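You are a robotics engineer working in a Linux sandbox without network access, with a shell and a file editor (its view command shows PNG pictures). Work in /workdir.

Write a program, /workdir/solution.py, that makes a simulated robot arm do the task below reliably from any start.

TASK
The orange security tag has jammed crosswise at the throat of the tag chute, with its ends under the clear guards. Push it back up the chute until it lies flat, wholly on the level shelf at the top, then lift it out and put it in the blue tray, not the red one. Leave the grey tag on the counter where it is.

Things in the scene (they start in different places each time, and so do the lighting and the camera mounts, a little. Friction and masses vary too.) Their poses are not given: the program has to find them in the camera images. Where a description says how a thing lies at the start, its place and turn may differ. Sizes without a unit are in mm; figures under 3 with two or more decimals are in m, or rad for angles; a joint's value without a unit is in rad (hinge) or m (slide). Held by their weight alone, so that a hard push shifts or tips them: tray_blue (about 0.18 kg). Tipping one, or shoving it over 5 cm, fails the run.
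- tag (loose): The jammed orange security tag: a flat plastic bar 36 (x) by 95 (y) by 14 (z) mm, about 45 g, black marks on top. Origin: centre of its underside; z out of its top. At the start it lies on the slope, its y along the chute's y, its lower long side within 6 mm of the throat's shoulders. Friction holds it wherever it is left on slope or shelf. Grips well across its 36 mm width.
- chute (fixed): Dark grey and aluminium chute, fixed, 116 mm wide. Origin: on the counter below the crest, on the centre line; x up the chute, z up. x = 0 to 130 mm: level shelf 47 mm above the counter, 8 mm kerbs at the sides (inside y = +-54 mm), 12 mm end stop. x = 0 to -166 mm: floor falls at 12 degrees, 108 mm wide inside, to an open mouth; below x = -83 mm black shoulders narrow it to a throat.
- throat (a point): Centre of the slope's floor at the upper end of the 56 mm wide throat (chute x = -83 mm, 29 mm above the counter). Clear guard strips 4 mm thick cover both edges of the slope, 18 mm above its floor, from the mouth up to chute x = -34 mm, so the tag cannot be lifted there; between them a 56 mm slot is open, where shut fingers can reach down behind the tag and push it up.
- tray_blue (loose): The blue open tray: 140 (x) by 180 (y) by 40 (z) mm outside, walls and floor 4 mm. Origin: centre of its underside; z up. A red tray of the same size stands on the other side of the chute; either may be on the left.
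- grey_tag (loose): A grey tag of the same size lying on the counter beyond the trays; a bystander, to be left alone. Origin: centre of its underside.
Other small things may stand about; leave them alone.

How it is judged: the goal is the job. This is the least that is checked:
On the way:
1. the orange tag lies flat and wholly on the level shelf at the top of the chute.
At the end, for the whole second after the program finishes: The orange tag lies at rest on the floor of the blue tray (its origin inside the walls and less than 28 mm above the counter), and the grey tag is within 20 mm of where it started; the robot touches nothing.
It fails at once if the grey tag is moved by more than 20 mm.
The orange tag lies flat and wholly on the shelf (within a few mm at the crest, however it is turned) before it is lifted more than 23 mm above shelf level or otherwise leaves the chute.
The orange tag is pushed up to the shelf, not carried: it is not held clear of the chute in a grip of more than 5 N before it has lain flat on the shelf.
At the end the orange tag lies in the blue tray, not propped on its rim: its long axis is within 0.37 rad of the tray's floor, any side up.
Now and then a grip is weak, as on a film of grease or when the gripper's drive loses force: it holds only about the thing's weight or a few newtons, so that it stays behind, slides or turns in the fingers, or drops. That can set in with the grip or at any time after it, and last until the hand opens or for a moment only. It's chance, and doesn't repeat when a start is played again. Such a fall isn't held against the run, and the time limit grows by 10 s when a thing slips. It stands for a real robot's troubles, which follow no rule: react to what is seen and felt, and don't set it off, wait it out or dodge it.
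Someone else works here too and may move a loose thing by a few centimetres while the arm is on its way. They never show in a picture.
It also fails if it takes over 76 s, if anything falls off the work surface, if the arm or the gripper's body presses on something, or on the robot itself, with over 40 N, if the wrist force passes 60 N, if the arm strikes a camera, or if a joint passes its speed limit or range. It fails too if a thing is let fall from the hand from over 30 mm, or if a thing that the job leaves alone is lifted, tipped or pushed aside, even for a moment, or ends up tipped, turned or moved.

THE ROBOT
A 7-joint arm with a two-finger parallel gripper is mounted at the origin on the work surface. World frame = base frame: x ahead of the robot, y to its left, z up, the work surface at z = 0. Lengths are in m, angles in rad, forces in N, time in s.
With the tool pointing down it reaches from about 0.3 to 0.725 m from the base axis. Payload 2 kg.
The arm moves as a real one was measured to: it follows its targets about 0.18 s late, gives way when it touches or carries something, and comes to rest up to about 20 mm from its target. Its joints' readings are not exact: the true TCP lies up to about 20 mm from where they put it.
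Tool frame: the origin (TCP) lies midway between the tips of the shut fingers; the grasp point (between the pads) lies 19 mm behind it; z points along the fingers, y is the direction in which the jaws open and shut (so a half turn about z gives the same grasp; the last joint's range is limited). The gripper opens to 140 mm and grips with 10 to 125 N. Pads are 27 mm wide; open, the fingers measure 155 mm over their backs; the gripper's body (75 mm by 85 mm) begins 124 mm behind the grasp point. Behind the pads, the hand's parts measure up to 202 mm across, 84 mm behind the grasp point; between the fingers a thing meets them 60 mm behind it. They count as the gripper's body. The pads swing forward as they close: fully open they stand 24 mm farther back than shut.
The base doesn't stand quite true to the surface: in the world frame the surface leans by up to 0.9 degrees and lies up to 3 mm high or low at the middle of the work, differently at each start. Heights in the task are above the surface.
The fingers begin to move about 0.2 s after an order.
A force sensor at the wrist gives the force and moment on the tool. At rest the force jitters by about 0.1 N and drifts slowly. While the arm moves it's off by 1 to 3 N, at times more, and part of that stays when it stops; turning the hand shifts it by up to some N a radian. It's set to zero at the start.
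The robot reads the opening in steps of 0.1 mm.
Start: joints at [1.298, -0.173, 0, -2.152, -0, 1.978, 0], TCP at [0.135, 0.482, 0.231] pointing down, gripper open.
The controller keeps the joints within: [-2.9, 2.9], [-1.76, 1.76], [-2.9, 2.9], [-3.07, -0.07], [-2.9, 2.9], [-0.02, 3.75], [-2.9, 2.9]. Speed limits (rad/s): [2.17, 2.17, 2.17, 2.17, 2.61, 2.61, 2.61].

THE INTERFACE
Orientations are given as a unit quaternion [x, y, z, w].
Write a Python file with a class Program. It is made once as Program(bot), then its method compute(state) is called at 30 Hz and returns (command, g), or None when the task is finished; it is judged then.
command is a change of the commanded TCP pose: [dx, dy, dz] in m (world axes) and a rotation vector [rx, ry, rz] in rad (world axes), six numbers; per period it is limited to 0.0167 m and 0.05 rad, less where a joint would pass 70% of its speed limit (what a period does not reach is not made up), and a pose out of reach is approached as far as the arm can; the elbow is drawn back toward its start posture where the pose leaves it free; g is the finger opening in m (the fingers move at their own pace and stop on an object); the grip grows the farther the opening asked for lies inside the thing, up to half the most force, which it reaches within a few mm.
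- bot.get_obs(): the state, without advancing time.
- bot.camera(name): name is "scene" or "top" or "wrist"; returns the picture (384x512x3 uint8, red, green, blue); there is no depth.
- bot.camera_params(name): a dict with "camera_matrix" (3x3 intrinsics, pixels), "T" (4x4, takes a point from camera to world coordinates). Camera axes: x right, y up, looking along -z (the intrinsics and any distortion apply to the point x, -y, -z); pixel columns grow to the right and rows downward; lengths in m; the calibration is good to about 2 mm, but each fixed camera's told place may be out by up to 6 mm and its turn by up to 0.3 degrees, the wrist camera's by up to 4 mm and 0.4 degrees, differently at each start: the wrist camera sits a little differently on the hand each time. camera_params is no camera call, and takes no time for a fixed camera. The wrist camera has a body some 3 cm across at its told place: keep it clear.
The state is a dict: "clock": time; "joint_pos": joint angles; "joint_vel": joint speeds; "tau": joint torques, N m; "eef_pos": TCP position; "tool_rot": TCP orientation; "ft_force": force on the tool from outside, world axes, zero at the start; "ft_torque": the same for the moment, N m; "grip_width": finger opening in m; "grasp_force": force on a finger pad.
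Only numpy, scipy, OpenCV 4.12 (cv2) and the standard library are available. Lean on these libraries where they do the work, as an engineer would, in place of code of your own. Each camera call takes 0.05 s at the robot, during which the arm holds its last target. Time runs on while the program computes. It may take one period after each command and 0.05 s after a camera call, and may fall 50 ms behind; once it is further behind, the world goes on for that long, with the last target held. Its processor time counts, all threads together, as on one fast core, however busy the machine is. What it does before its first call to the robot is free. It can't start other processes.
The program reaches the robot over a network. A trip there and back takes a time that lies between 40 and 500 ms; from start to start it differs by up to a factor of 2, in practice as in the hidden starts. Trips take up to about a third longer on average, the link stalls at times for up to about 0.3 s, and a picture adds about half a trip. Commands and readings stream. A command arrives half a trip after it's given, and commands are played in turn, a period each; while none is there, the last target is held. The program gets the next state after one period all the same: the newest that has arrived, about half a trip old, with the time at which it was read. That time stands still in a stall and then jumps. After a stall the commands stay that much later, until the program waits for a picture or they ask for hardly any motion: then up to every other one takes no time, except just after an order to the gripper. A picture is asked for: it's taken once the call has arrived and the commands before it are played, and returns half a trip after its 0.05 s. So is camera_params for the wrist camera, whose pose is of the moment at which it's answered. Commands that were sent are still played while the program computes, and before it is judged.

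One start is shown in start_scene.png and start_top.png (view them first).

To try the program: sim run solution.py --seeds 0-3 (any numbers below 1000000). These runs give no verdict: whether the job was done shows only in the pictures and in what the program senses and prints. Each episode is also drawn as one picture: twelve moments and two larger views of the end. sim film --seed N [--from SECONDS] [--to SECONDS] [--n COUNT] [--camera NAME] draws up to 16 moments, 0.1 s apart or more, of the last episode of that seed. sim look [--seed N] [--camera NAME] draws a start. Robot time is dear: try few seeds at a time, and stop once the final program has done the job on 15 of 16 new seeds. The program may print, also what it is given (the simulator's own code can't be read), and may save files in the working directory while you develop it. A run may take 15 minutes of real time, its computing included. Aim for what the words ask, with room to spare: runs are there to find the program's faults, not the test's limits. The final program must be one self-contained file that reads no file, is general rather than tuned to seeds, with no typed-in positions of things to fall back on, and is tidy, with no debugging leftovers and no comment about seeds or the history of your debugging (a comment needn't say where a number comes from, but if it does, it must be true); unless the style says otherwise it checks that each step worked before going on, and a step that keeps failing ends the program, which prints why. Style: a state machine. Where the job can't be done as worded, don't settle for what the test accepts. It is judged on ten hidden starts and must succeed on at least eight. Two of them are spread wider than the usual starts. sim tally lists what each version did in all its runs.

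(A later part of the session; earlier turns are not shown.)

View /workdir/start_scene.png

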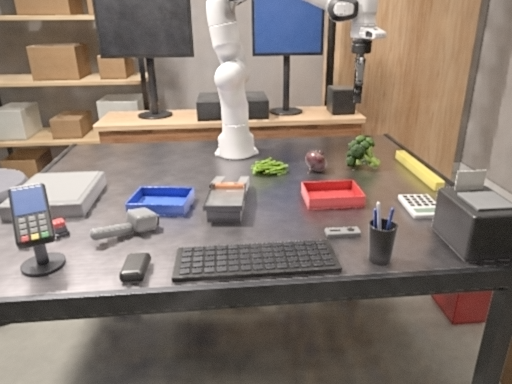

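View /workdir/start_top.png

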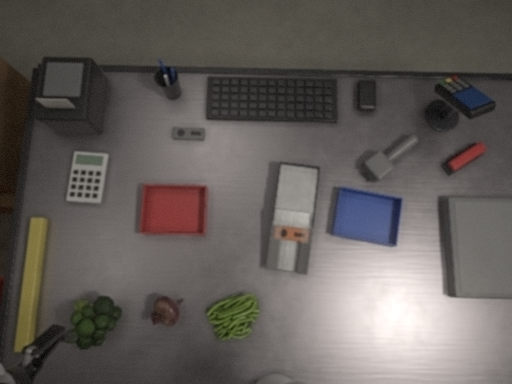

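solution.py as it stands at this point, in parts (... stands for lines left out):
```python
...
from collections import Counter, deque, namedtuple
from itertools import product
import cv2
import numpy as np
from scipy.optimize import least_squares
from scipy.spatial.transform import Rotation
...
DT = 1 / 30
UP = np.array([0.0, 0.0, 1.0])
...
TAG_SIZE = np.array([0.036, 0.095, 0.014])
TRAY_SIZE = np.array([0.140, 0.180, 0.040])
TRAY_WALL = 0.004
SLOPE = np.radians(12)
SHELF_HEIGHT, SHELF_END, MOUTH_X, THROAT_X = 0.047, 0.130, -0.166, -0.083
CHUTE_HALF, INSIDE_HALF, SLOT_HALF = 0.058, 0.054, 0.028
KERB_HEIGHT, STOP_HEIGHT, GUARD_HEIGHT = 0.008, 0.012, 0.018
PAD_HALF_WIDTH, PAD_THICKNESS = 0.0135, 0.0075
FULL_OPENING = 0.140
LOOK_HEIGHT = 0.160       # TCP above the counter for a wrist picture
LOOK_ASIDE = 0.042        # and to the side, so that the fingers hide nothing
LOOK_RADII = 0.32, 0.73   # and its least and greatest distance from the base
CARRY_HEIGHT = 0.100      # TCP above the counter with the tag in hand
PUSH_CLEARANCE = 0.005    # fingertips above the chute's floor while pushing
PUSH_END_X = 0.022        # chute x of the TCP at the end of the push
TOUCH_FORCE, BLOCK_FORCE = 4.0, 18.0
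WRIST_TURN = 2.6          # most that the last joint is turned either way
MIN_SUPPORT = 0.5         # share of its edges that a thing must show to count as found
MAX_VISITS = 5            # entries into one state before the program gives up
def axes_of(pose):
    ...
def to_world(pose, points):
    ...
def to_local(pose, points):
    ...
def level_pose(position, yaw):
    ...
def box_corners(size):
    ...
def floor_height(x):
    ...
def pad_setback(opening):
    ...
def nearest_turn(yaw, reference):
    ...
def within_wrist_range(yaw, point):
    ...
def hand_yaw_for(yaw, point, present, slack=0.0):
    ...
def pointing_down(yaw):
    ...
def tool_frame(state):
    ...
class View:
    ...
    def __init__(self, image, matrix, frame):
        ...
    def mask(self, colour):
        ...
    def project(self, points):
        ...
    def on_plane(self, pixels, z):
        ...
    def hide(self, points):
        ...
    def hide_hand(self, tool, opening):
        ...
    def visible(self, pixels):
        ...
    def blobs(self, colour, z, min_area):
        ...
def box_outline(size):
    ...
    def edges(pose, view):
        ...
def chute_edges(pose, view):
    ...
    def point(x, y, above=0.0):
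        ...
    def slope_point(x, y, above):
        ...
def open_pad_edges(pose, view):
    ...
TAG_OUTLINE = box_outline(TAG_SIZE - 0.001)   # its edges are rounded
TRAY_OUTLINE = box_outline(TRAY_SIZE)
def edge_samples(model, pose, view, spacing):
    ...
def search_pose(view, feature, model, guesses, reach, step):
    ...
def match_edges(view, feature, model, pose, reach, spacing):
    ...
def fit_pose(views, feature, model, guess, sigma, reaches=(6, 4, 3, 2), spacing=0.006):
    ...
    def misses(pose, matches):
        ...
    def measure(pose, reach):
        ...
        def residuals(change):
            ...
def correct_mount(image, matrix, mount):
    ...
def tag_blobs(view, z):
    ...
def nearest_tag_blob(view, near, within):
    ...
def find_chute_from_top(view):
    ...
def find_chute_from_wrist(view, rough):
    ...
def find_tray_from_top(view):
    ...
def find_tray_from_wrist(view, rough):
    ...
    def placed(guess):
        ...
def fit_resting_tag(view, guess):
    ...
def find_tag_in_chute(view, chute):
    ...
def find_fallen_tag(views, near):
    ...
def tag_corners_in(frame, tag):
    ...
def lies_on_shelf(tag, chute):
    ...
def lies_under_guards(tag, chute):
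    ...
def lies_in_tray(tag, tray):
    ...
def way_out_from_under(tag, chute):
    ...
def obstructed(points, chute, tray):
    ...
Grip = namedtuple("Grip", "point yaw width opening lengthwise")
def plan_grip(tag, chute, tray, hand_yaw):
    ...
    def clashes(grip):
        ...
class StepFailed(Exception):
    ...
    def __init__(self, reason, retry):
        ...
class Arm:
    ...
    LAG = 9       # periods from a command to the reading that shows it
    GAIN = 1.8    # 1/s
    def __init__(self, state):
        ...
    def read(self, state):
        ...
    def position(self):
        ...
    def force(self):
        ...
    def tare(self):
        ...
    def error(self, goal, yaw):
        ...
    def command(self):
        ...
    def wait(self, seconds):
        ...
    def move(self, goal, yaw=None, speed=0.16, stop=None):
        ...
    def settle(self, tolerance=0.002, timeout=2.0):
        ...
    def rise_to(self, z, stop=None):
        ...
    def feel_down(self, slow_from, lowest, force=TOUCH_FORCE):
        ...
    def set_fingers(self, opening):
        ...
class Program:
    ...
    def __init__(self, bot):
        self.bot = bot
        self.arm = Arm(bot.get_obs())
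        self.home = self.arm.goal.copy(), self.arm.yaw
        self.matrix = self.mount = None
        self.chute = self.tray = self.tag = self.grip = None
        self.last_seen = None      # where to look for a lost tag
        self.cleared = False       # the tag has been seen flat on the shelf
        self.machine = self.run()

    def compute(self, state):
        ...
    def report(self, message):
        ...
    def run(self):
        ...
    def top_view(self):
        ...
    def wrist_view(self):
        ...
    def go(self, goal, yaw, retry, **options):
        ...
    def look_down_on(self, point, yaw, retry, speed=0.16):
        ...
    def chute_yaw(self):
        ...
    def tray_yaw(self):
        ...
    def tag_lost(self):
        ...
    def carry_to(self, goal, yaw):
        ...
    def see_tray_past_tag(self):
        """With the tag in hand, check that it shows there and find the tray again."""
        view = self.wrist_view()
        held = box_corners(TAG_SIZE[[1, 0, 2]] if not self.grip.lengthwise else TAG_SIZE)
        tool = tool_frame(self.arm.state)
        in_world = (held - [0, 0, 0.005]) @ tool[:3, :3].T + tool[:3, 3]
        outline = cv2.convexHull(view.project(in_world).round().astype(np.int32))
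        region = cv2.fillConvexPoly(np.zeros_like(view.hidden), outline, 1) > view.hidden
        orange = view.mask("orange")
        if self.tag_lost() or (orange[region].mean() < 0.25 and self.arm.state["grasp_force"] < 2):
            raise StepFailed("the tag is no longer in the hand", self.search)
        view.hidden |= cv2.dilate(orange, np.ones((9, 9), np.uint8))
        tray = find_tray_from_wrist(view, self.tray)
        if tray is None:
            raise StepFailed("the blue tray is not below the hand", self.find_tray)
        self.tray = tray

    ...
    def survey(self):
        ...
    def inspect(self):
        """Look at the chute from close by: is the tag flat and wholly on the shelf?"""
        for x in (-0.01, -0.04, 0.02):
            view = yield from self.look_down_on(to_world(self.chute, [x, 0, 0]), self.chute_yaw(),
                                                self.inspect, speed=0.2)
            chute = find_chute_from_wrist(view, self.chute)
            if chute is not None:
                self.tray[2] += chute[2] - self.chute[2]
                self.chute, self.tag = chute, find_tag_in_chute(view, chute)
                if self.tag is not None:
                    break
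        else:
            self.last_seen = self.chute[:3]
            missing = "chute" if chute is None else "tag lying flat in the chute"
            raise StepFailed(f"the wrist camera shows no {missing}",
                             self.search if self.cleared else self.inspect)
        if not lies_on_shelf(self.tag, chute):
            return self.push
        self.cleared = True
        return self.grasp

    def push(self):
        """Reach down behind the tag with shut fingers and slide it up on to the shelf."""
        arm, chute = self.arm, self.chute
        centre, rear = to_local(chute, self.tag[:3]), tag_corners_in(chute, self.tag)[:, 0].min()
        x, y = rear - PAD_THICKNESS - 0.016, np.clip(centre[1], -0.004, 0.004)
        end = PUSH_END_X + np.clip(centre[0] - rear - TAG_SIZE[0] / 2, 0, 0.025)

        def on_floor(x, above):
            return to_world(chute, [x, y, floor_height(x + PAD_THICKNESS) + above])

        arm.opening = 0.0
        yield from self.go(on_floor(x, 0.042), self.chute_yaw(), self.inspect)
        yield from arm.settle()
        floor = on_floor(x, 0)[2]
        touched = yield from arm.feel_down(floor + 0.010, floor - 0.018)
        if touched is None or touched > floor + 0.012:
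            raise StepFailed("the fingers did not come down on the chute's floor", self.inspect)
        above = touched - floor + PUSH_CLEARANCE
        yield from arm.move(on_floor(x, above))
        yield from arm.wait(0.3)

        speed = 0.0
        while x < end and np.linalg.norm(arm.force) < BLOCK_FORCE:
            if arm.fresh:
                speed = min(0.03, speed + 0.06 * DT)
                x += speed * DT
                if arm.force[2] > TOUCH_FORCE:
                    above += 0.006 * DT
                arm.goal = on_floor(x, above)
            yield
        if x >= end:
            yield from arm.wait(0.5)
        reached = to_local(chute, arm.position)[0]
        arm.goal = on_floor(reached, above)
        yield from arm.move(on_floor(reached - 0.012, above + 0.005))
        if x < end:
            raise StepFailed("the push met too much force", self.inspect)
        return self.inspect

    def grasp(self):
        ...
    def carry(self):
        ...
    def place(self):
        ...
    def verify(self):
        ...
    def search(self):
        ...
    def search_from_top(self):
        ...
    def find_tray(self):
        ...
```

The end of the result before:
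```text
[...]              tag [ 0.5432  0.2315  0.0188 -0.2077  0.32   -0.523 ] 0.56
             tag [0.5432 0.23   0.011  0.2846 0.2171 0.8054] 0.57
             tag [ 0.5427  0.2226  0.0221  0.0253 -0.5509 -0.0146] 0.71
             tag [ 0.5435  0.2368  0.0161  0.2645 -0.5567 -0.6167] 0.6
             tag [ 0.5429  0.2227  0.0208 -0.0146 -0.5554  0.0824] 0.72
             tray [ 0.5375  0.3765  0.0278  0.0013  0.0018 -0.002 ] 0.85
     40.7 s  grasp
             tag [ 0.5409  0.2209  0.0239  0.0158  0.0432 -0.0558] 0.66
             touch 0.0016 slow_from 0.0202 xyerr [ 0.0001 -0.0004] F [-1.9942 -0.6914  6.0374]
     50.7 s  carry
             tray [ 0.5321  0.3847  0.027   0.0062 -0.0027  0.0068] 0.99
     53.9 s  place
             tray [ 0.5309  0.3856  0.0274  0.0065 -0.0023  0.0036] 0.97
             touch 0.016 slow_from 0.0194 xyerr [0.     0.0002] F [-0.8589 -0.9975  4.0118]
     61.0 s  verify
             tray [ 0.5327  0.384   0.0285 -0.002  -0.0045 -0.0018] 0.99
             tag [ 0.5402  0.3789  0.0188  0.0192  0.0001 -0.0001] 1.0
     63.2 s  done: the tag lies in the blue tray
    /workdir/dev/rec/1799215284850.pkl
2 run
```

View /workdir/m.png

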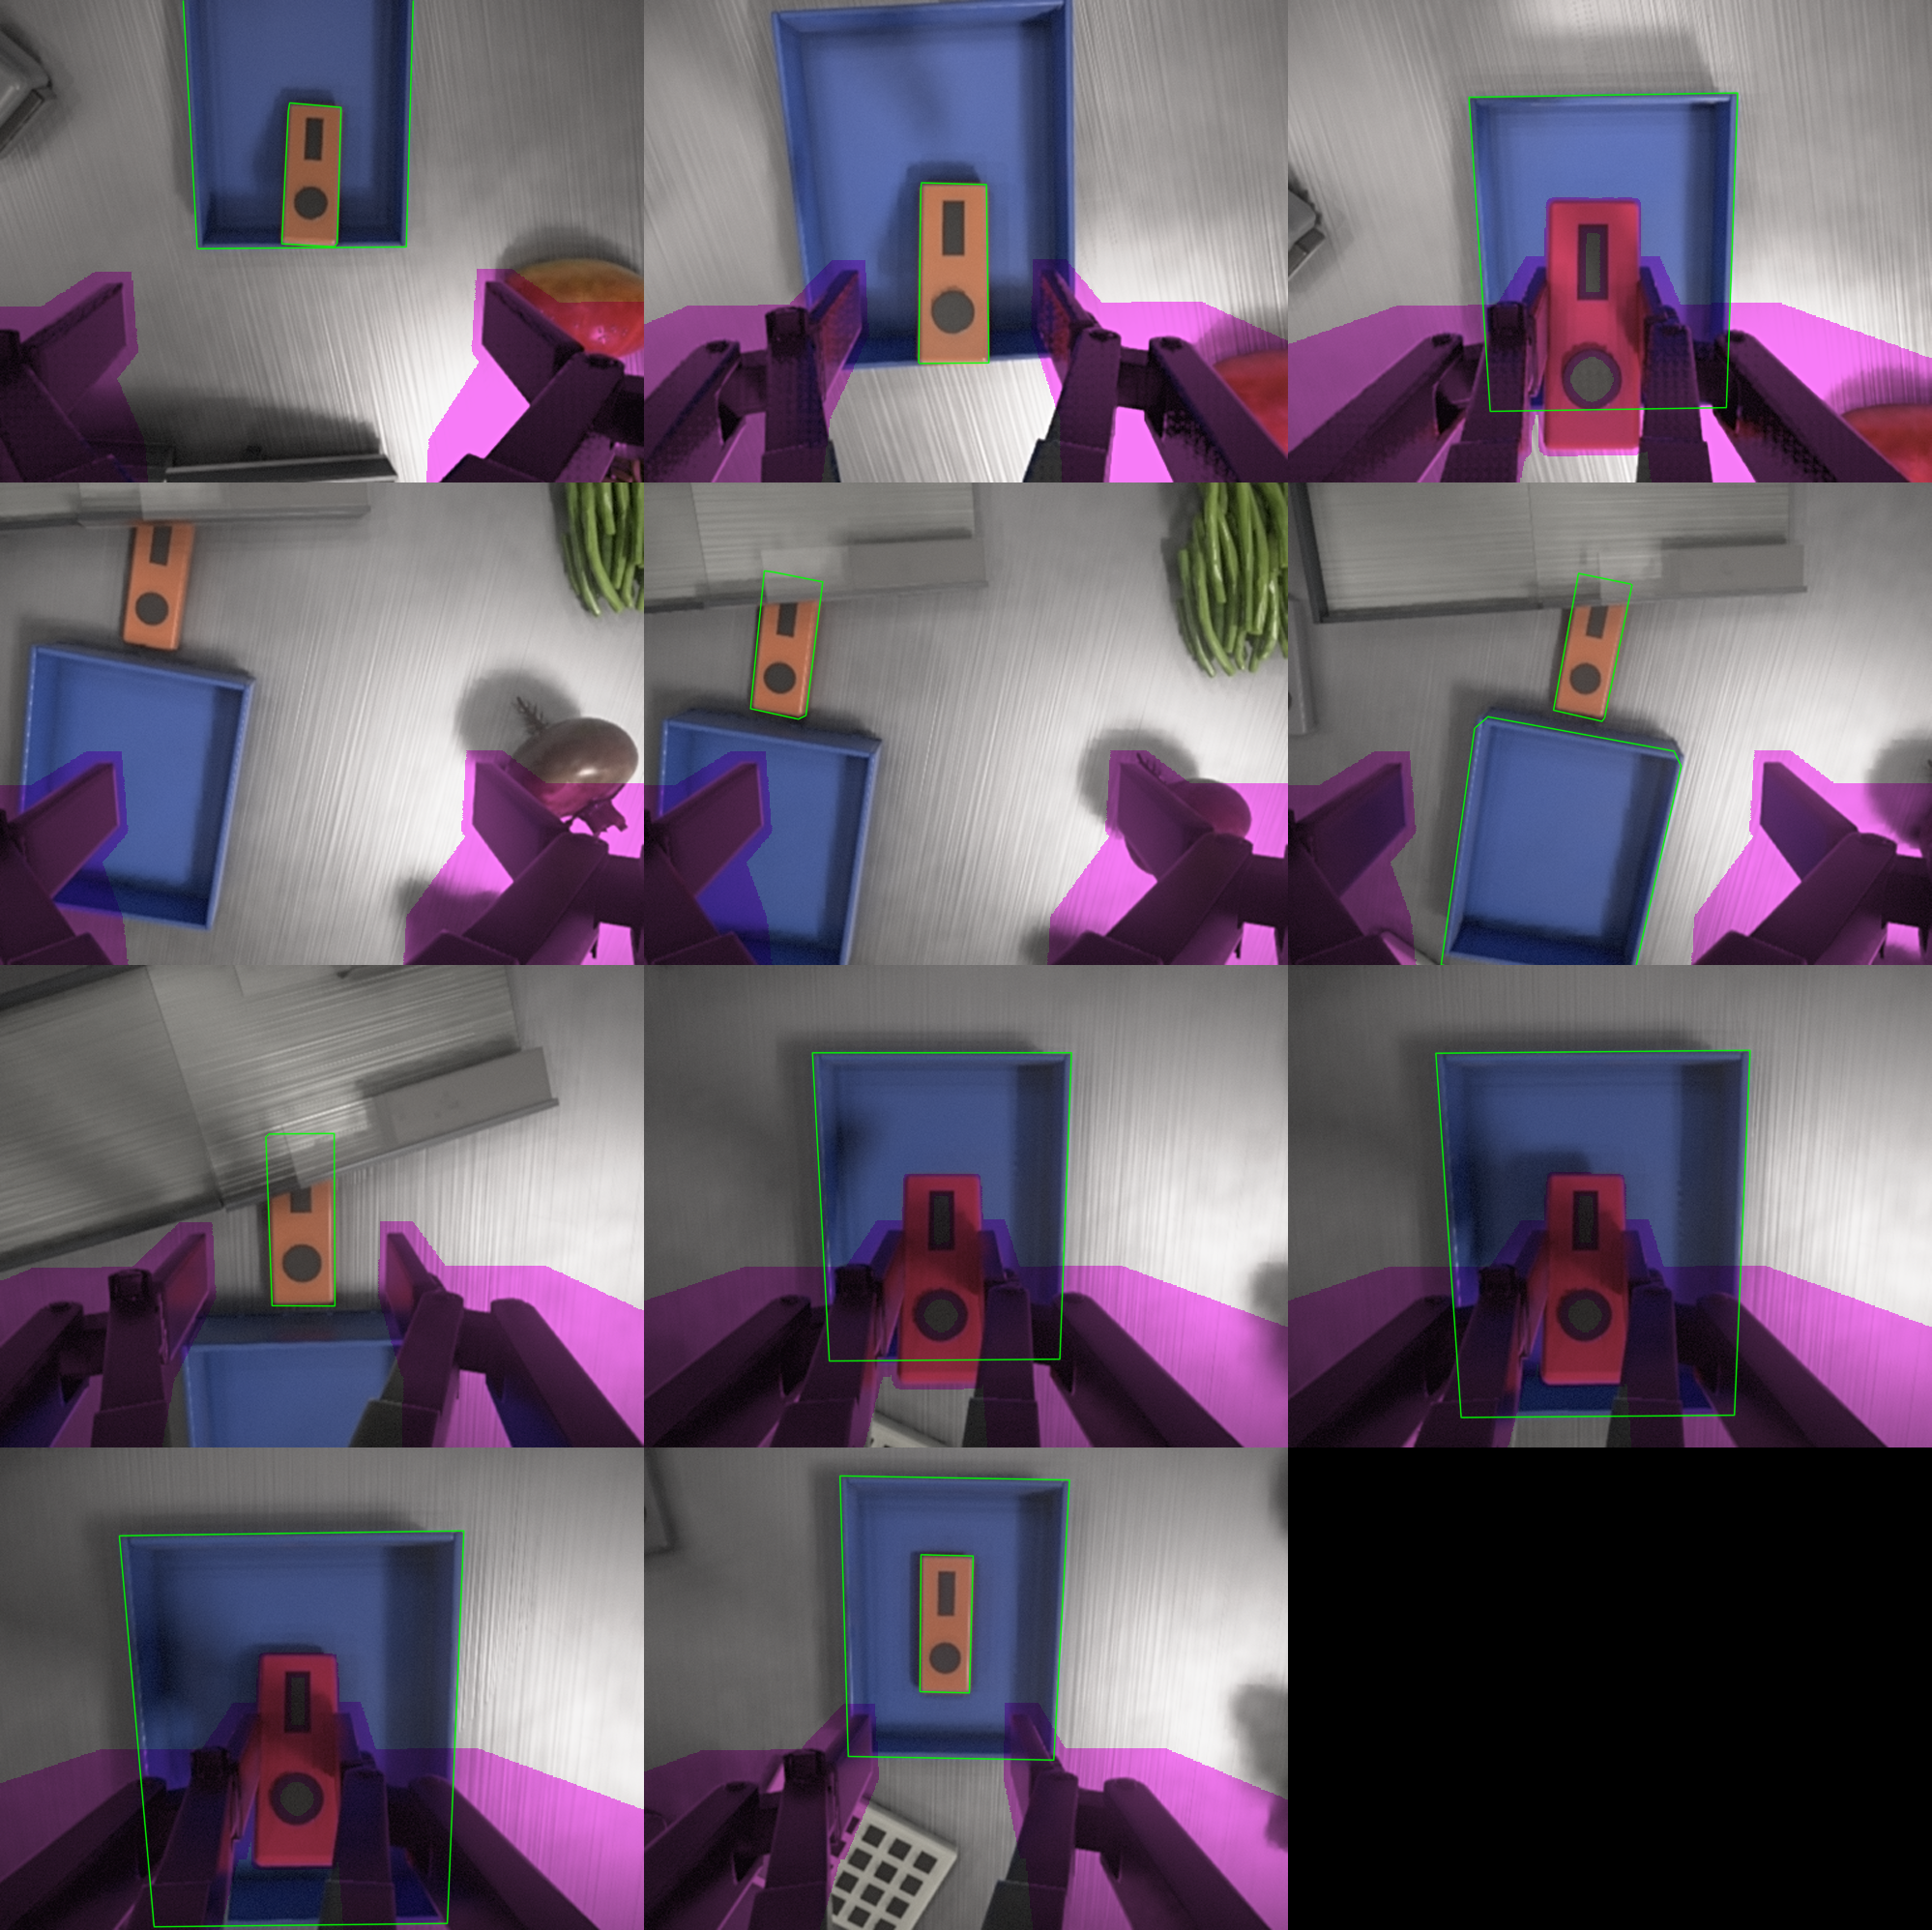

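```bash
cd /workdir; python3 - <<'E'
s=open('solution.py').read()
def rep(a,b,n=1):
    global s
    assert s.count(a)==n,(a,s.count(a)); s=s.replace(a,b)
rep('''        if not lies_on_shelf(self.tag, chute):
            return self.push
        self.cleared = True
        return self.grasp
''','''        if lies_on_shelf(self.tag, chute):
            self.cleared = True
            return self.grasp
        if self.pushed:
            raise StepFailed("the tag is not wholly on the shelf", self.push)
        return self.push
''')
rep('''        self.cleared = False ''','''        self.pushed = False
        self.cleared = False ''')
rep('''        speed = 0.0
        while x < end''','''        self.pushed, speed = True, 0.0
        while x < end''')
rep('''        if self.tag_lost() or (orange[region].mean() < 0.25 and self.arm.state["grasp_force"] < 2):
''','''        seen_or_felt = orange[region].mean() > 0.25 or self.arm.state["grasp_force"] > 2
        if self.tag_lost() or not seen_or_felt:
''')
open('solution.py','w').write(s)
E
awk 'length>100' solution.py; sed -n '1,45p;480,900p' solution.py
```

```bash
cd /workdir; sim run solution.py --seeds 100-107 | grep -v -e drawn -e printed: | awk '/^seed/{printf "\n"} /^seed|peaks|failed|giving|done|rror/{print;next} {printf "%s@%s ",$3,$1}'
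```

```text
"""Clear the jammed orange tag: push it up the chute, then put it in the blue tray.

Things are found by fitting their known edges to the pictures. The top camera
gives rough places; the wrist camera gives them again from close by, in the frame
of the arm's own readings, so that the error of those readings cancels. Heights
are confirmed by touch. Program is the state machine.
"""
from collections import Counter, deque, namedtuple
from itertools import product

import cv2
import numpy as np
from scipy.optimize import least_squares
from scipy.spatial.transform import Rotation

cv2.setNumThreads(1)

DT = 1 / 30
UP = np.array([0.0, 0.0, 1.0])

# Sizes in m. A pose is [x, y, z, yaw, pitch, roll]; a box's pose is that of its centre.
TAG_SIZE = np.array([0.036, 0.095, 0.014])
TRAY_SIZE = np.array([0.140, 0.180, 0.040])
TRAY_WALL = 0.004
SLOPE = np.radians(12)
SHELF_HEIGHT, SHELF_END, MOUTH_X, THROAT_X = 0.047, 0.130, -0.166, -0.083
CHUTE_HALF, INSIDE_HALF, SLOT_HALF = 0.058, 0.054, 0.028
KERB_HEIGHT, STOP_HEIGHT, GUARD_HEIGHT = 0.008, 0.012, 0.018
PAD_HALF_WIDTH, PAD_THICKNESS = 0.0135, 0.0075
FULL_OPENING = 0.140

LOOK_HEIGHT = 0.160       # TCP above the counter for a wrist picture
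LOOK_ASIDE = 0.042        # and to the side, so that the fingers hide nothing
LOOK_RADII = 0.32, 0.73   # and its least and greatest distance from the base
CARRY_HEIGHT = 0.100      # TCP above the counter with the tag in hand
PUSH_CLEARANCE = 0.005    # fingertips above the chute's floor while pushing
PUSH_END_X = 0.022        # chute x of the TCP at the end of the push
TOUCH_FORCE, BLOCK_FORCE = 4.0, 18.0
WRIST_TURN = 2.6          # most that the last joint is turned either way
MIN_SUPPORT = 0.5         # share of its edges that a thing must show to count as found
MAX_VISITS = 5            # entries into one state before the program gives up


# ---------------------------------------------------------------- geometry

    x, y, z = to_local(chute, tag[:3])
    return MOUTH_X < x < -0.016 and abs(y) < SLOT_HALF and z < floor_height(x) + GUARD_HEIGHT


def lies_in_tray(tag, tray):
    corners = tag_corners_in(tray, tag)
    inside = (abs(corners[:, :2]) < TRAY_SIZE[:2] / 2 - TRAY_WALL / 2).all()
    return inside and abs(axes_of(tag)[2, 1]) < 0.2 and corners[:, 2].mean() < 0.008


def way_out_from_under(tag, chute):
    """The level shift that frees a tag lying partly beneath the chute's slope, or None."""
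    x, y, z = tag_corners_in(chute, tag).T
    side = np.sign(y.mean())
    overlap = CHUTE_HALF + 0.004 - (side * y).min()
    beside = abs(y.mean()) > CHUTE_HALF and MOUTH_X < x.mean() < 0.02
    if not (beside and overlap > 0 and z.mean() < 0.025):
        return None
    return to_world(level_pose(np.zeros(3), chute[3]), [0, side * (overlap + 0.004), 0])


def obstructed(points, chute, tray):
    """Which of these points lie in the tray's walls or the chute's sides and body."""
    x, y, z = to_local(tray, points).T
    outside = np.maximum(abs(x) - TRAY_SIZE[0] / 2, abs(y) - TRAY_SIZE[1] / 2)
    in_tray = (outside < 0) & (outside > -1.5 * TRAY_WALL) & (z < TRAY_SIZE[2] / 2)
    x, y, z = to_local(chute, points).T
    raised = (abs(y) > INSIDE_HALF) | (x > SHELF_END) | ((abs(y) > SLOT_HALF) & (x < -0.034))
    top = SHELF_HEIGHT + np.minimum(x, 0) * np.tan(SLOPE) + np.where(raised, STOP_HEIGHT, -0.008)
    in_chute = (abs(y) < CHUTE_HALF) & (x > MOUTH_X) & (x < SHELF_END + 0.006) & (z < top)
    return in_tray | in_chute


Grip = namedtuple("Grip", "point yaw width opening lengthwise")


def plan_grip(tag, chute, tray, hand_yaw):
    """Grip across the tag, near its middle if the fingers have room; else end to end."""
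    axes = axes_of(tag)
    along = axes[:, 1]
    long_yaw = np.arctan2(along[1], along[0])
    on_edge = abs(axes[2, 0]) > abs(axes[2, 2])
    width = TAG_SIZE[2] if on_edge else TAG_SIZE[0]
    grips = [Grip(tag[:3] + shift * along, hand_yaw_for(long_yaw, tag, hand_yaw),
                  width, width + slack, False)
             for shift in (0, 0.01, -0.01, 0.02, -0.02, 0.03, -0.03)
             for slack in (0.04, 0.028, 0.016)]
    grips.append(Grip(tag[:3], hand_yaw_for(long_yaw + np.pi / 2, tag, hand_yaw),
                      TAG_SIZE[1], TAG_SIZE[1] + 0.018, True))

    def clashes(grip):
        across = np.linspace(grip.width / 2 + 0.003, grip.opening / 2 + PAD_THICKNESS + 0.003, 8)
        footprint = list(product(np.linspace(-1, 1, 9) * (PAD_HALF_WIDTH + 0.003),
                                 np.r_[across, -across], [-0.003]))
        return obstructed(to_world(level_pose(grip.point, grip.yaw), footprint), chute, tray).mean()
    return min(grips, key=clashes)


# ---------------------------------------------------------------- moving

class StepFailed(Exception):
    """A step did not work: why, and the state that is to try again."""

    def __init__(self, reason, retry):
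        super().__init__(reason)
        self.retry = retry


class Arm:
    """Moves the downward-pointing tool. Its motions are generators, one period a step.

    The arm stops short of its targets, so a slowly integrated correction is added to them.
    """

    LAG = 9       # periods from a command to the reading that shows it
    GAIN = 1.8    # 1/s

    def __init__(self, state):
        self.state, self.fresh = state, True
        self.goal = np.array(state["eef_pos"], float)
        self.sent = self.goal.copy(), Rotation.from_quat(state["tool_rot"])
        heading = self.sent[1].apply([1, 0, 0])
        self.yaw = np.arctan2(heading[1], heading[0])
        self.opening = FULL_OPENING
        self.correction = np.zeros(6)
        self.hold_height = False
        self.past = deque([(self.goal.copy(), self.yaw)] * self.LAG, maxlen=self.LAG)
        self.forces = deque([np.zeros(3)], maxlen=6)
        self.positions = deque([self.goal.copy()], maxlen=6)
        self.free_force = np.zeros(3)

    def read(self, state):
        self.fresh = state["clock"] > self.state["clock"]
        self.state = state
        if self.fresh:
            self.forces.append(np.array(state["ft_force"]))
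            self.positions.append(np.array(state["eef_pos"]))

    @property
    def position(self):
        return self.positions[-1]

    @property
    def force(self):
        return np.mean(list(self.forces)[-2:], axis=0) - self.free_force

    def tare(self):
        self.free_force = np.mean(self.forces, axis=0)

    def error(self, goal, yaw):
        turn = pointing_down(yaw) * Rotation.from_quat(self.state["tool_rot"]).inv()
        return np.r_[goal - self.position, turn.as_rotvec()]

    def command(self):
        then, yaw_then = self.past[0]
        self.past.append((self.goal.copy(), self.yaw))
        slow = np.linalg.norm(self.goal - then) < 0.015 and abs(self.yaw - yaw_then) < 0.03
        if self.fresh and slow:
            limit = np.repeat([0.008, 0.03], 3)
            error = self.error(then, yaw_then).clip(-limit, limit)
            if self.hold_height:
                error[2] = 0.0
            self.correction = (self.correction + self.GAIN * DT * error).clip(-3 * limit, 3 * limit)
        position = self.goal + self.correction[:3]
        rotation = Rotation.from_rotvec(self.correction[3:]) * pointing_down(self.yaw)
        step = np.r_[position - self.sent[0], (rotation * self.sent[1].inv()).as_rotvec()]
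        step /= max(1.0, np.linalg.norm(step[:3]) / 0.012, np.linalg.norm(step[3:]) / 0.04)
        self.sent = self.sent[0] + step[:3], Rotation.from_rotvec(step[3:]) * self.sent[1]
        return step, self.opening

    def wait(self, seconds):
        until = self.state["clock"] + seconds
        while self.state["clock"] < until:
            yield

    def move(self, goal, yaw=None, speed=0.16, stop=None):
        """Move smoothly in a line; return False if `stop` or a blocking force cut it short."""
        start, start_yaw = self.goal.copy(), self.yaw
        shift = goal - start
        turn = within_wrist_range(start_yaw if yaw is None else yaw, goal) - start_yaw
        distance = np.linalg.norm(shift)
        duration = max(distance / speed, 3.2 * np.sqrt(distance), abs(turn) / 0.7, 0.2)
        for phase in np.linspace(0, np.pi, int(duration / DT) + 1)[1:]:
            if np.linalg.norm(self.force) > BLOCK_FORCE:
                self.goal = self.position.copy()
                yield from self.wait(0.6)
                return False
            if stop and stop():
                return False
            share = (1 - np.cos(phase)) / 2
            self.goal, self.yaw = start + share * shift, start_yaw + share * turn
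            yield
        return True

    def settle(self, tolerance=0.002, timeout=2.0):
        """Wait until the tool is at rest near its goal, then zero the force."""
        until = self.state["clock"] + timeout
        yield from self.wait(self.LAG * DT)
        while self.state["clock"] < until:
            at_rest = np.linalg.norm(self.positions[-1] - self.positions[0]) < 0.0012
            if at_rest and np.linalg.norm(self.goal - self.position) < tolerance:
                break
            yield
        self.tare()

    def rise_to(self, z, stop=None):
        return (yield from self.move(np.r_[self.goal[:2], max(z, self.goal[2])], stop=stop))

    def feel_down(self, slow_from, lowest, force=TOUCH_FORCE):
        """Go down until something is touched and return that height; None at `lowest`."""
        self.hold_height = True
        speed, touched = 0.0, None
        while self.position[2] > lowest and self.goal[2] > lowest - 0.02:
            if self.force[2] > force or np.linalg.norm(self.force) > 2.5 * force:
                touched = self.position[2]
                break
            if self.fresh:
                astray = np.linalg.norm(self.goal[:2] - self.position[:2]) > 0.005
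                wanted = 0.006 if astray else 0.028 if self.goal[2] > slow_from else 0.012
                speed = min(wanted, speed + 0.06 * DT)
                self.goal[2] -= speed * DT
            yield
        self.goal[2] = self.position[2]
        self.hold_height = False
        self.past.extend([(self.goal.copy(), self.yaw)] * self.LAG)
        return touched

    def set_fingers(self, opening):
        """Order an opening and wait until the fingers have stopped."""
        self.opening = opening
        yield from self.wait(0.45)
        for _ in range(12):
            width = self.state["grip_width"]
            yield from self.wait(0.1)
            if abs(self.state["grip_width"] - width) < 0.0005:
                break


# ---------------------------------------------------------------- the state machine

class Program:
    """Each state is a generator that returns the next state, or None when the job is done.

    survey -> inspect -> push -> inspect -> grasp -> carry -> place -> verify
    A lost or badly placed tag leads to search, and from there to grasp again.
    """

    def __init__(self, bot):
        self.bot = bot
        self.arm = Arm(bot.get_obs())
        self.home = self.arm.goal.copy(), self.arm.yaw
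        self.matrix = self.mount = None
        self.chute = self.tray = self.tag = self.grip = None
        self.last_seen = None      # where to look for a lost tag
        self.pushed = False
        self.cleared = False       # the tag has been seen flat on the shelf
        self.machine = self.run()

    def compute(self, state):
        self.arm.read(state)
        try:
            next(self.machine)
        except StopIteration:
            return None
        return self.arm.command()

    def report(self, message):
        print(f"{self.arm.state['clock']:5.1f} s  {message}")

    def run(self):
        state, visits, reason = self.survey, Counter(), "no progress"
        while state:
            visits[state] += 1
            if visits[state] > MAX_VISITS:
                self.report(f"giving up at {state.__name__}: {reason}")
                yield from self.arm.wait(0.5)
                return
            self.report(state.__name__)
            try:
                state = yield from state()
            except StepFailed as failure:
                reason = str(failure)
                self.report(f"{state.__name__} failed: {reason}")
                state = failure.retry
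        self.report("done: the tag lies in the blue tray")

    # ---- helpers

    def top_view(self):
        camera = self.bot.camera_params("top")
        return View(self.bot.camera("top"), camera["camera_matrix"], camera["T"])

    def wrist_view(self):
        image = self.bot.camera("wrist")
        state = self.bot.get_obs()
        view = View(image, self.matrix, tool_frame(state) @ self.mount)
        view.hide_hand(tool_frame(state), state["grip_width"])
        return view

    def go(self, goal, yaw, retry, **options):
        if not (yield from self.arm.move(goal, yaw, **options)):
            raise StepFailed("the way is blocked", retry)

    def look_down_on(self, point, yaw, retry, speed=0.16):
        """Bring the wrist camera above a point and return its view."""
        goal = np.r_[point[:2], self.chute[2] + LOOK_HEIGHT]
        goal += pointing_down(yaw).apply([LOOK_ASIDE, 0, 0])
        radius = np.linalg.norm(goal[:2])
        goal[:2] *= np.clip(radius, *LOOK_RADII) / radius
        yield from self.arm.rise_to(self.chute[2] + 0.085)
        yield from self.go(goal, yaw, retry, speed=speed)
        yield from self.arm.settle(0.015)
        return self.wrist_view()

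    def chute_yaw(self):
        """The hand's yaw that makes the jaws open along the chute."""
        return hand_yaw_for(self.chute[3] + np.pi / 2, self.chute, self.arm.yaw)

    def tray_yaw(self):
        """The hand's yaw that lays the held tag about along the tray."""
        along = self.tray[3] + (0 if self.grip.lengthwise else np.pi / 2)
        return hand_yaw_for(along, self.tray, self.arm.yaw, 0.2 if self.grip.lengthwise else 0.8)

    def tag_lost(self):
        """Have the fingers shut on nothing? Notes where they last held the tag."""
        width = self.arm.state["grip_width"]
        if width > self.grip.width - 0.007:
            self.last_seen = self.arm.position.copy()
        return width < TAG_SIZE[2] / 3

    def carry_to(self, goal, yaw):
        arrived = yield from self.arm.move(goal, yaw, stop=self.tag_lost)
        if self.tag_lost():
            raise StepFailed("the tag slipped out of the fingers", self.search)
        if not arrived:
            raise StepFailed("the way is blocked", self.carry)

    def see_tray_past_tag(self):
        """With the tag in hand, check that it shows there and find the tray again."""
        view = self.wrist_view()
        held = box_corners(TAG_SIZE[[1, 0, 2]] if not self.grip.lengthwise else TAG_SIZE)
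        tool = tool_frame(self.arm.state)
        in_world = (held - [0, 0, 0.005]) @ tool[:3, :3].T + tool[:3, 3]
        outline = cv2.convexHull(view.project(in_world).round().astype(np.int32))
        region = cv2.fillConvexPoly(np.zeros_like(view.hidden), outline, 1) > view.hidden
        orange = view.mask("orange")
        seen_or_felt = orange[region].mean() > 0.25 or self.arm.state["grasp_force"] > 2
        if self.tag_lost() or not seen_or_felt:
            raise StepFailed("the tag is no longer in the hand", self.search)
        view.hidden |= cv2.dilate(orange, np.ones((9, 9), np.uint8))
        tray = find_tray_from_wrist(view, self.tray)
        if tray is None:
            raise StepFailed("the blue tray is not below the hand", self.find_tray)
        self.tray = tray

    # ---- states

    def survey(self):
        """Find the chute and the tray from above, and calibrate the wrist camera."""
        yield
        view = self.top_view()
        self.chute, self.tray = find_chute_from_top(view), find_tray_from_top(view)
        if self.chute is None or self.tray is None:
            missing = "chute with the tag" if self.chute is None else "blue tray"
            raise StepFailed(f"the top camera shows no {missing}", self.survey)
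        camera = self.bot.camera_params("wrist")
        told = np.linalg.inv(tool_frame(self.bot.get_obs())) @ camera["T"]
        self.matrix = camera["camera_matrix"]
        self.mount = correct_mount(self.bot.camera("wrist"), self.matrix, told)
        self.arm.opening = 0.0
        return self.inspect

    def inspect(self):
        """Look at the chute from close by: is the tag flat and wholly on the shelf?"""
        for x in (-0.01, -0.04, 0.02):
            view = yield from self.look_down_on(to_world(self.chute, [x, 0, 0]), self.chute_yaw(),
                                                self.inspect, speed=0.2)
            chute = find_chute_from_wrist(view, self.chute)
            if chute is not None:
                self.tray[2] += chute[2] - self.chute[2]
                self.chute, self.tag = chute, find_tag_in_chute(view, chute)
                if self.tag is not None:
                    break
        else:
            self.last_seen = self.chute[:3]
            missing = "chute" if chute is None else "tag lying flat in the chute"
            raise StepFailed(f"the wrist camera shows no {missing}",
                             self.search if self.cleared else self.inspect)
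        if lies_on_shelf(self.tag, chute):
            self.cleared = True
            return self.grasp
        if self.pushed:
            raise StepFailed("the tag is not wholly on the shelf", self.push)
        return self.push

    def push(self):
        """Reach down behind the tag with shut fingers and slide it up on to the shelf."""
        arm, chute = self.arm, self.chute
        centre, rear = to_local(chute, self.tag[:3]), tag_corners_in(chute, self.tag)[:, 0].min()
        x, y = rear - PAD_THICKNESS - 0.016, np.clip(centre[1], -0.004, 0.004)
        end = PUSH_END_X + np.clip(centre[0] - rear - TAG_SIZE[0] / 2, 0, 0.025)

        def on_floor(x, above):
            return to_world(chute, [x, y, floor_height(x + PAD_THICKNESS) + above])

        arm.opening = 0.0
        yield from self.go(on_floor(x, 0.042), self.chute_yaw(), self.inspect)
        yield from arm.settle()
        floor = on_floor(x, 0)[2]
        touched = yield from arm.feel_down(floor + 0.010, floor - 0.018)
        if touched is None or touched > floor + 0.012:
            raise StepFailed("the fingers did not come down on the chute's floor", self.inspect)
        above = touched - floor + PUSH_CLEARANCE
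        yield from arm.move(on_floor(x, above))
        yield from arm.wait(0.3)

        self.pushed, speed = True, 0.0
        while x < end and np.linalg.norm(arm.force) < BLOCK_FORCE:
            if arm.fresh:
                speed = min(0.03, speed + 0.06 * DT)
                x += speed * DT
                if arm.force[2] > TOUCH_FORCE:
                    above += 0.006 * DT
                arm.goal = on_floor(x, above)
            yield
        if x >= end:
            yield from arm.wait(0.5)
        reached = to_local(chute, arm.position)[0]
        arm.goal = on_floor(reached, above)
        yield from arm.move(on_floor(reached - 0.012, above + 0.005))
        if x < end:
            raise StepFailed("the push met too much force", self.inspect)
        return self.inspect

    def grasp(self):
        """Come down around the tag, close on it and check the grip."""
        arm = self.arm
        retry = self.inspect if lies_on_shelf(self.tag, self.chute) else self.search
        self.last_seen = self.tag[:3]
        for _ in range(3):
            grip = plan_grip(self.tag, self.chute, self.tray, arm.yaw)
            arm.opening = grip.opening
            above = np.r_[grip.point[:2], max(grip.point[2] + 0.032, self.chute[2] + 0.075)]
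            yield from self.go(above, grip.yaw, retry)
            yield from arm.settle()
            tag = fit_resting_tag(self.wrist_view(), self.tag)
            if tag is None:
                raise StepFailed("the tag is no longer where it was seen", retry)
            moved = np.linalg.norm(tag[:2] - self.tag[:2]) + 0.04 * abs(tag[3] - self.tag[3])
            self.tag = tag
            if moved < 0.004:
                break
        setback = pad_setback(grip.opening)
        level = grip.point[2] - setback
        touched = yield from arm.feel_down(level + 0.002, level - 0.021)
        if touched is not None:
            if touched > level + 0.009:
                raise StepFailed("a finger came down on something", retry)
            rise = setback - pad_setback(grip.width) + 0.002
            yield from arm.move(np.r_[arm.goal[:2], touched + rise])
        yield from arm.set_fingers(0.0)
```

```text

seed 100: ran (40.12 s, 0.79 s of it while the program computed)
  peaks (forces smoothed over 0.04 s; joint_speed as a share of its limit): {'wrist_N': 6.06, 'joint_speed': 0.3}
survey@0.0 inspect@0.0 push@5.1 inspect@17.0 grasp@18.9 carry@26.3 place@29.2 verify@35.6      38.4 s  done: the tag lies in the blue tray

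seed 101: ran (55.14 s, 1.13 s of it while the program computed)
  peaks (forces smoothed over 0.04 s; joint_speed as a share of its limit): {'wrist_N': 5.33, 'joint_speed': 0.31}
survey@0.0 inspect@0.0 push@4.6 inspect@16.8 grasp@18.8 carry@26.3      27.0 s  carry failed: the tag slipped out of the fingers
search@27.0 grasp@32.4 carry@39.8 place@44.3 verify@51.2      53.5 s  done: the tag lies in the blue tray

seed 102: ran (40.19 s, 0.72 s of it while the program computed)
  peaks (forces smoothed over 0.04 s; joint_speed as a share of its limit): {'wrist_N': 6.61, 'joint_speed': 0.28}; upsets: ['tray_blue was moved 26 mm at 2.3 s']
survey@0.0 inspect@0.0 push@4.5 inspect@16.3 grasp@19.5 carry@26.9 place@29.9 verify@35.7      38.6 s  done: the tag lies in the blue tray

seed 103: ran (41.89 s, 0.78 s of it while the program computed)
  peaks (forces smoothed over 0.04 s; joint_speed as a share of its limit): {'wrist_N': 6.19, 'joint_speed': 0.34}; upsets: ['tray_blue was moved 18 mm at 28.5 s']
survey@0.0 inspect@0.0 push@4.9 inspect@16.9 grasp@19.9 carry@26.8 place@31.7 verify@37.5      40.3 s  done: the tag lies in the blue tray

seed 104: ran (39.27 s, 0.65 s of it while the program computed)
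  peaks (forces smoothed over 0.04 s; joint_speed as a share of its limit): {'wrist_N': 6.27, 'joint_speed': 0.27}
survey@0.0 inspect@0.0 push@4.8 inspect@16.6 grasp@18.4 carry@25.5 place@28.3 verify@35.0      37.7 s  done: the tag lies in the blue tray

seed 105: ran (41.84 s, 0.82 s of it while the program computed)
  peaks (forces smoothed over 0.04 s; joint_speed as a share of its limit): {'wrist_N': 6.35, 'joint_speed': 0.31}; upsets: ['tray_blue was moved 29 mm at 28.2 s']
survey@0.0 inspect@0.0 push@4.5 inspect@16.6 grasp@19.2 carry@26.7 place@30.8 verify@38.1      40.2 s  done: the tag lies in the blue tray

seed 106: ran (42.86 s, 0.72 s of it while the program computed)
  peaks (forces smoothed over 0.04 s; joint_speed as a share of its limit): {'wrist_N': 6.62, 'joint_speed': 0.3}
survey@0.0 inspect@0.0 push@5.7 inspect@17.9 grasp@21.0 carry@28.6 place@32.0 verify@38.6      41.2 s  done: the tag lies in the blue tray

seed 107: ran (42.82 s, 0.76 s of it while the program computed)
  peaks (forces smoothed over 0.04 s; joint_speed as a share of its limit): {'wrist_N': 6.14, 'joint_speed': 0.33}
survey@0.0 inspect@0.0 push@5.5 inspect@17.7 grasp@20.2 carry@27.7 place@31.1 verify@38.6      41.2 s  done: the tag lies in the blue tray
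@8
```

```bash
cd /workdir; sim film --seed 101 --from 25.4 --to 27.6 --n 12 --camera wrist; ls -t pics | head -12; sim tally
```

```text
picture: /workdir/pics/part_0_101.png
part_0_101.png
film_36_107.png
film_36_106.png
film_36_105.png
film_36_104.png
film_36_103.png
film_36_102.png
film_36_101.png
film_36_100.png
film_28_1.png
film_28_0.png
film_26_4.png
version 1, dev/explore.py: 1 runs, on seeds 0; peak wrist force 1 N, highest fall 0 mm, largest shift of a thing to be left alone 0 mm
version 2, dev/tops.py: 10 runs, on seeds 1-10; peak wrist force 0 N, highest fall 0 mm, largest shift of a thing to be left alone 0 mm
version 3, dev/run.py: 2 runs, on seeds 0-1; peak wrist force 6 N, highest fall 0 mm, largest shift of a thing to be left alone 0 mm
version 4, dev/run.py: 4 runs, on seeds 1-4; peak wrist force 6 N, highest fall 0 mm, largest shift of a thing to be left alone 0 mm
version 5, dev/rund.py: 5 runs, on seeds 0-4; peak wrist force 6 N, highest fall 47 mm, largest shift of a thing to be left alone 0 mm
version 6, dev/rund.py: 4 runs, on seeds 0-1,3-4; peak wrist force 26 N, highest fall 12 mm, largest shift of a thing to be left alone 0 mm
version 7, dev/rund.py: 2 runs, on seeds 0-1; peak wrist force 7 N, highest fall 10 mm, largest shift of a thing to be left alone 0 mm
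version 8, solution.py as it stands: 8 runs, on seeds 100-107; peak wrist force 7 N, highest fall 1 mm, largest shift of a thing to be left alone 0 mm
```

View /workdir/pics/part_0_101.png

```bash
cd /workdir; sed -n '/yield from arm.set_fingers(0.0)/,$p' solution.py
```

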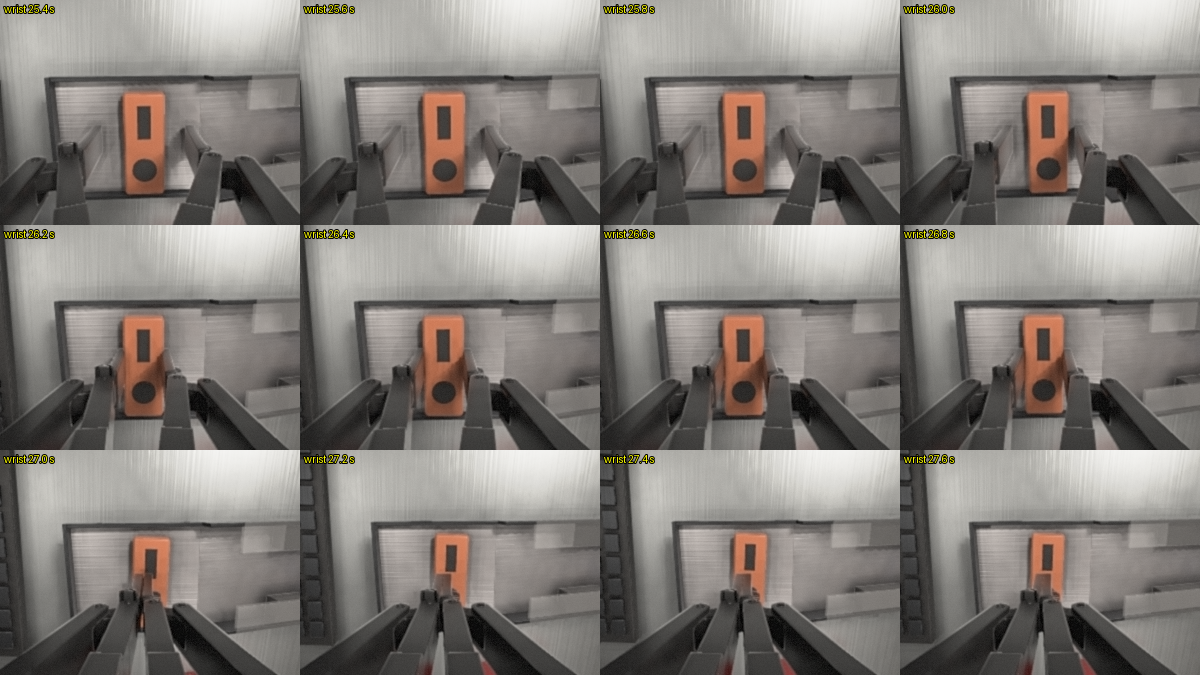

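```text
        yield from arm.set_fingers(0.0)
        width, force = arm.state["grip_width"], arm.state["grasp_force"]
        side = TAG_SIZE[abs(TAG_SIZE - width).argmin()]
        if abs(width - side) > 0.007 or force < 10:
            yield from arm.set_fingers(grip.opening)
            raise StepFailed(f"poor grip: {width * 1000:.0f} mm, {force:.0f} N", retry)
        self.grip = grip._replace(width=side)
        way_out = way_out_from_under(self.tag, self.chute)
        if way_out is not None:
            yield from self.carry_to(arm.goal + way_out + 0.002 * UP, None)
            yield from arm.wait(0.3)
        return self.carry

    def carry(self):
        """Lift the tag and bring it above the middle of the tray, as seen from there."""
        arm = self.arm
        height = self.chute[2] + CARRY_HEIGHT
        yield from self.carry_to(np.r_[arm.goal[:2], height], None)
        for _ in range(4):
            yield from self.carry_to(np.r_[self.tray[:2], height], self.tray_yaw())
            yield from arm.settle(0.008)
            self.see_tray_past_tag()
            if np.linalg.norm(self.tray[:2] - arm.position[:2]) < 0.025:
                return self.place
        raise StepFailed("the hand does not come to be above the tray", self.carry)

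    def place(self):
        """Lower the tag until it rests on the tray's floor, and let go."""
        arm = self.arm
        rim = self.tray[2] + TRAY_SIZE[2] / 2
        yield from self.carry_to(np.r_[self.tray[:2], rim + 0.018], self.tray_yaw())
        yield from arm.settle(0.005)
        self.see_tray_past_tag()
        if np.linalg.norm(self.tray[:2] - arm.position[:2]) > 0.015:
            raise StepFailed("the tray has moved", self.carry)
        floor = self.tray[2] - TRAY_SIZE[2] / 2 + TRAY_WALL
        touched = yield from arm.feel_down(floor + 0.008, floor - 0.025)
        if touched is not None and touched > floor + 0.014:
            self.see_tray_past_tag()
            if np.linalg.norm(self.tray[:2] - arm.position[:2]) > 0.02:
                raise StepFailed("the tag came down on the tray's rim", self.carry)
            # The tag hangs askew: ease the grip so that the floor turns it level.
            yield from arm.set_fingers(self.grip.width - 0.001)
            touched = yield from arm.feel_down(np.inf, floor - 0.025, 2.5 * TOUCH_FORCE)
        if touched is None:
            arm.opening = 0.0
            raise StepFailed("the tray's floor was not felt", self.carry)
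        self.last_seen = arm.position.copy()
        yield from arm.move(np.r_[arm.goal[:2], touched + 0.001])
        yield from arm.set_fingers(self.grip.width + 0.024)
        return self.verify

    def verify(self):
        """Withdraw, and check that the tag lies flat inside the tray."""
        view = yield from self.look_down_on(self.last_seen, self.arm.yaw, self.search)
        tray = find_tray_from_wrist(view, self.tray)
        self.tray = self.tray if tray is None else tray
        resting = self.tray[:3] + (TRAY_WALL + (TAG_SIZE[2] - TRAY_SIZE[2]) / 2) * UP
        blob = nearest_tag_blob(view, resting, 0.1)
        tag = None if blob is None else fit_resting_tag(view, blob)
        if tag is None or not lies_in_tray(tag, self.tray):
            raise StepFailed("the tag is not seen flat in the tray", self.search)
        return None

    def search(self):
        """Find the tag wherever it has come to lie, from two wrist pictures."""
        arm = self.arm
        yield from arm.wait(0.3)
        yield from arm.rise_to(self.chute[2] + CARRY_HEIGHT)
        arm.opening = FULL_OPENING
        near = np.r_[self.last_seen[:2], self.chute[2] + 0.03]
        aside = pointing_down(arm.yaw).apply([0, 0.05, 0])
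        aside *= np.sign(aside[0])
        first = yield from self.look_down_on(near - 2 * aside, arm.yaw, self.search)
        blob = nearest_tag_blob(first, near, 0.25)
        if blob is None:
            raise StepFailed("the wrist camera shows no tag", self.search_from_top)
        near = self.last_seen = blob[:3]
        if not first.visible(first.project(to_world(blob, box_corners([0.11, 0.11, 0])))).all():
            first = yield from self.look_down_on(near - 2 * aside, arm.yaw, self.search)
        second = yield from self.look_down_on(near, arm.yaw, self.search)
        self.tag = find_fallen_tag([first, second], near)
        if self.tag is None:
            raise StepFailed("the tag's outline does not fit", self.search)
        if np.linalg.norm(self.tag[:2] - self.tray[:2]) < 0.16:
            tray = find_tray_from_wrist(second, self.tray)
            self.tray = self.tray if tray is None else tray
        if lies_in_tray(self.tag, self.tray):
            return None
        if lies_under_guards(self.tag, self.chute):
            return self.inspect
        return self.grasp

    def search_from_top(self):
        """Get out of the top camera's way and look for the tag over the whole counter."""
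        yield from self.go(*self.home, self.search_from_top, speed=0.2)
        yield from self.arm.wait(0.5)
        blob = nearest_tag_blob(self.top_view(), np.r_[self.last_seen[:2], 0.02], 0.5)
        if blob is None:
            raise StepFailed("the top camera shows no tag", self.search_from_top)
        self.last_seen = blob[:3]
        return self.search

    def find_tray(self):
        """Hold the tag above the shelf while the top camera finds the tray again."""
        height = self.chute[2] + CARRY_HEIGHT
        yield from self.carry_to(np.r_[self.arm.goal[:2], height], None)
        yield from self.carry_to(np.r_[self.chute[:2], height], None)
        yield from self.arm.wait(0.5)
        tray = find_tray_from_top(self.top_view())
        if tray is None:
            raise StepFailed("the top camera shows no blue tray", self.carry)
        self.tray = tray + np.r_[self.chute[2] * UP, 0, 0, 0]
        return self.carry
```

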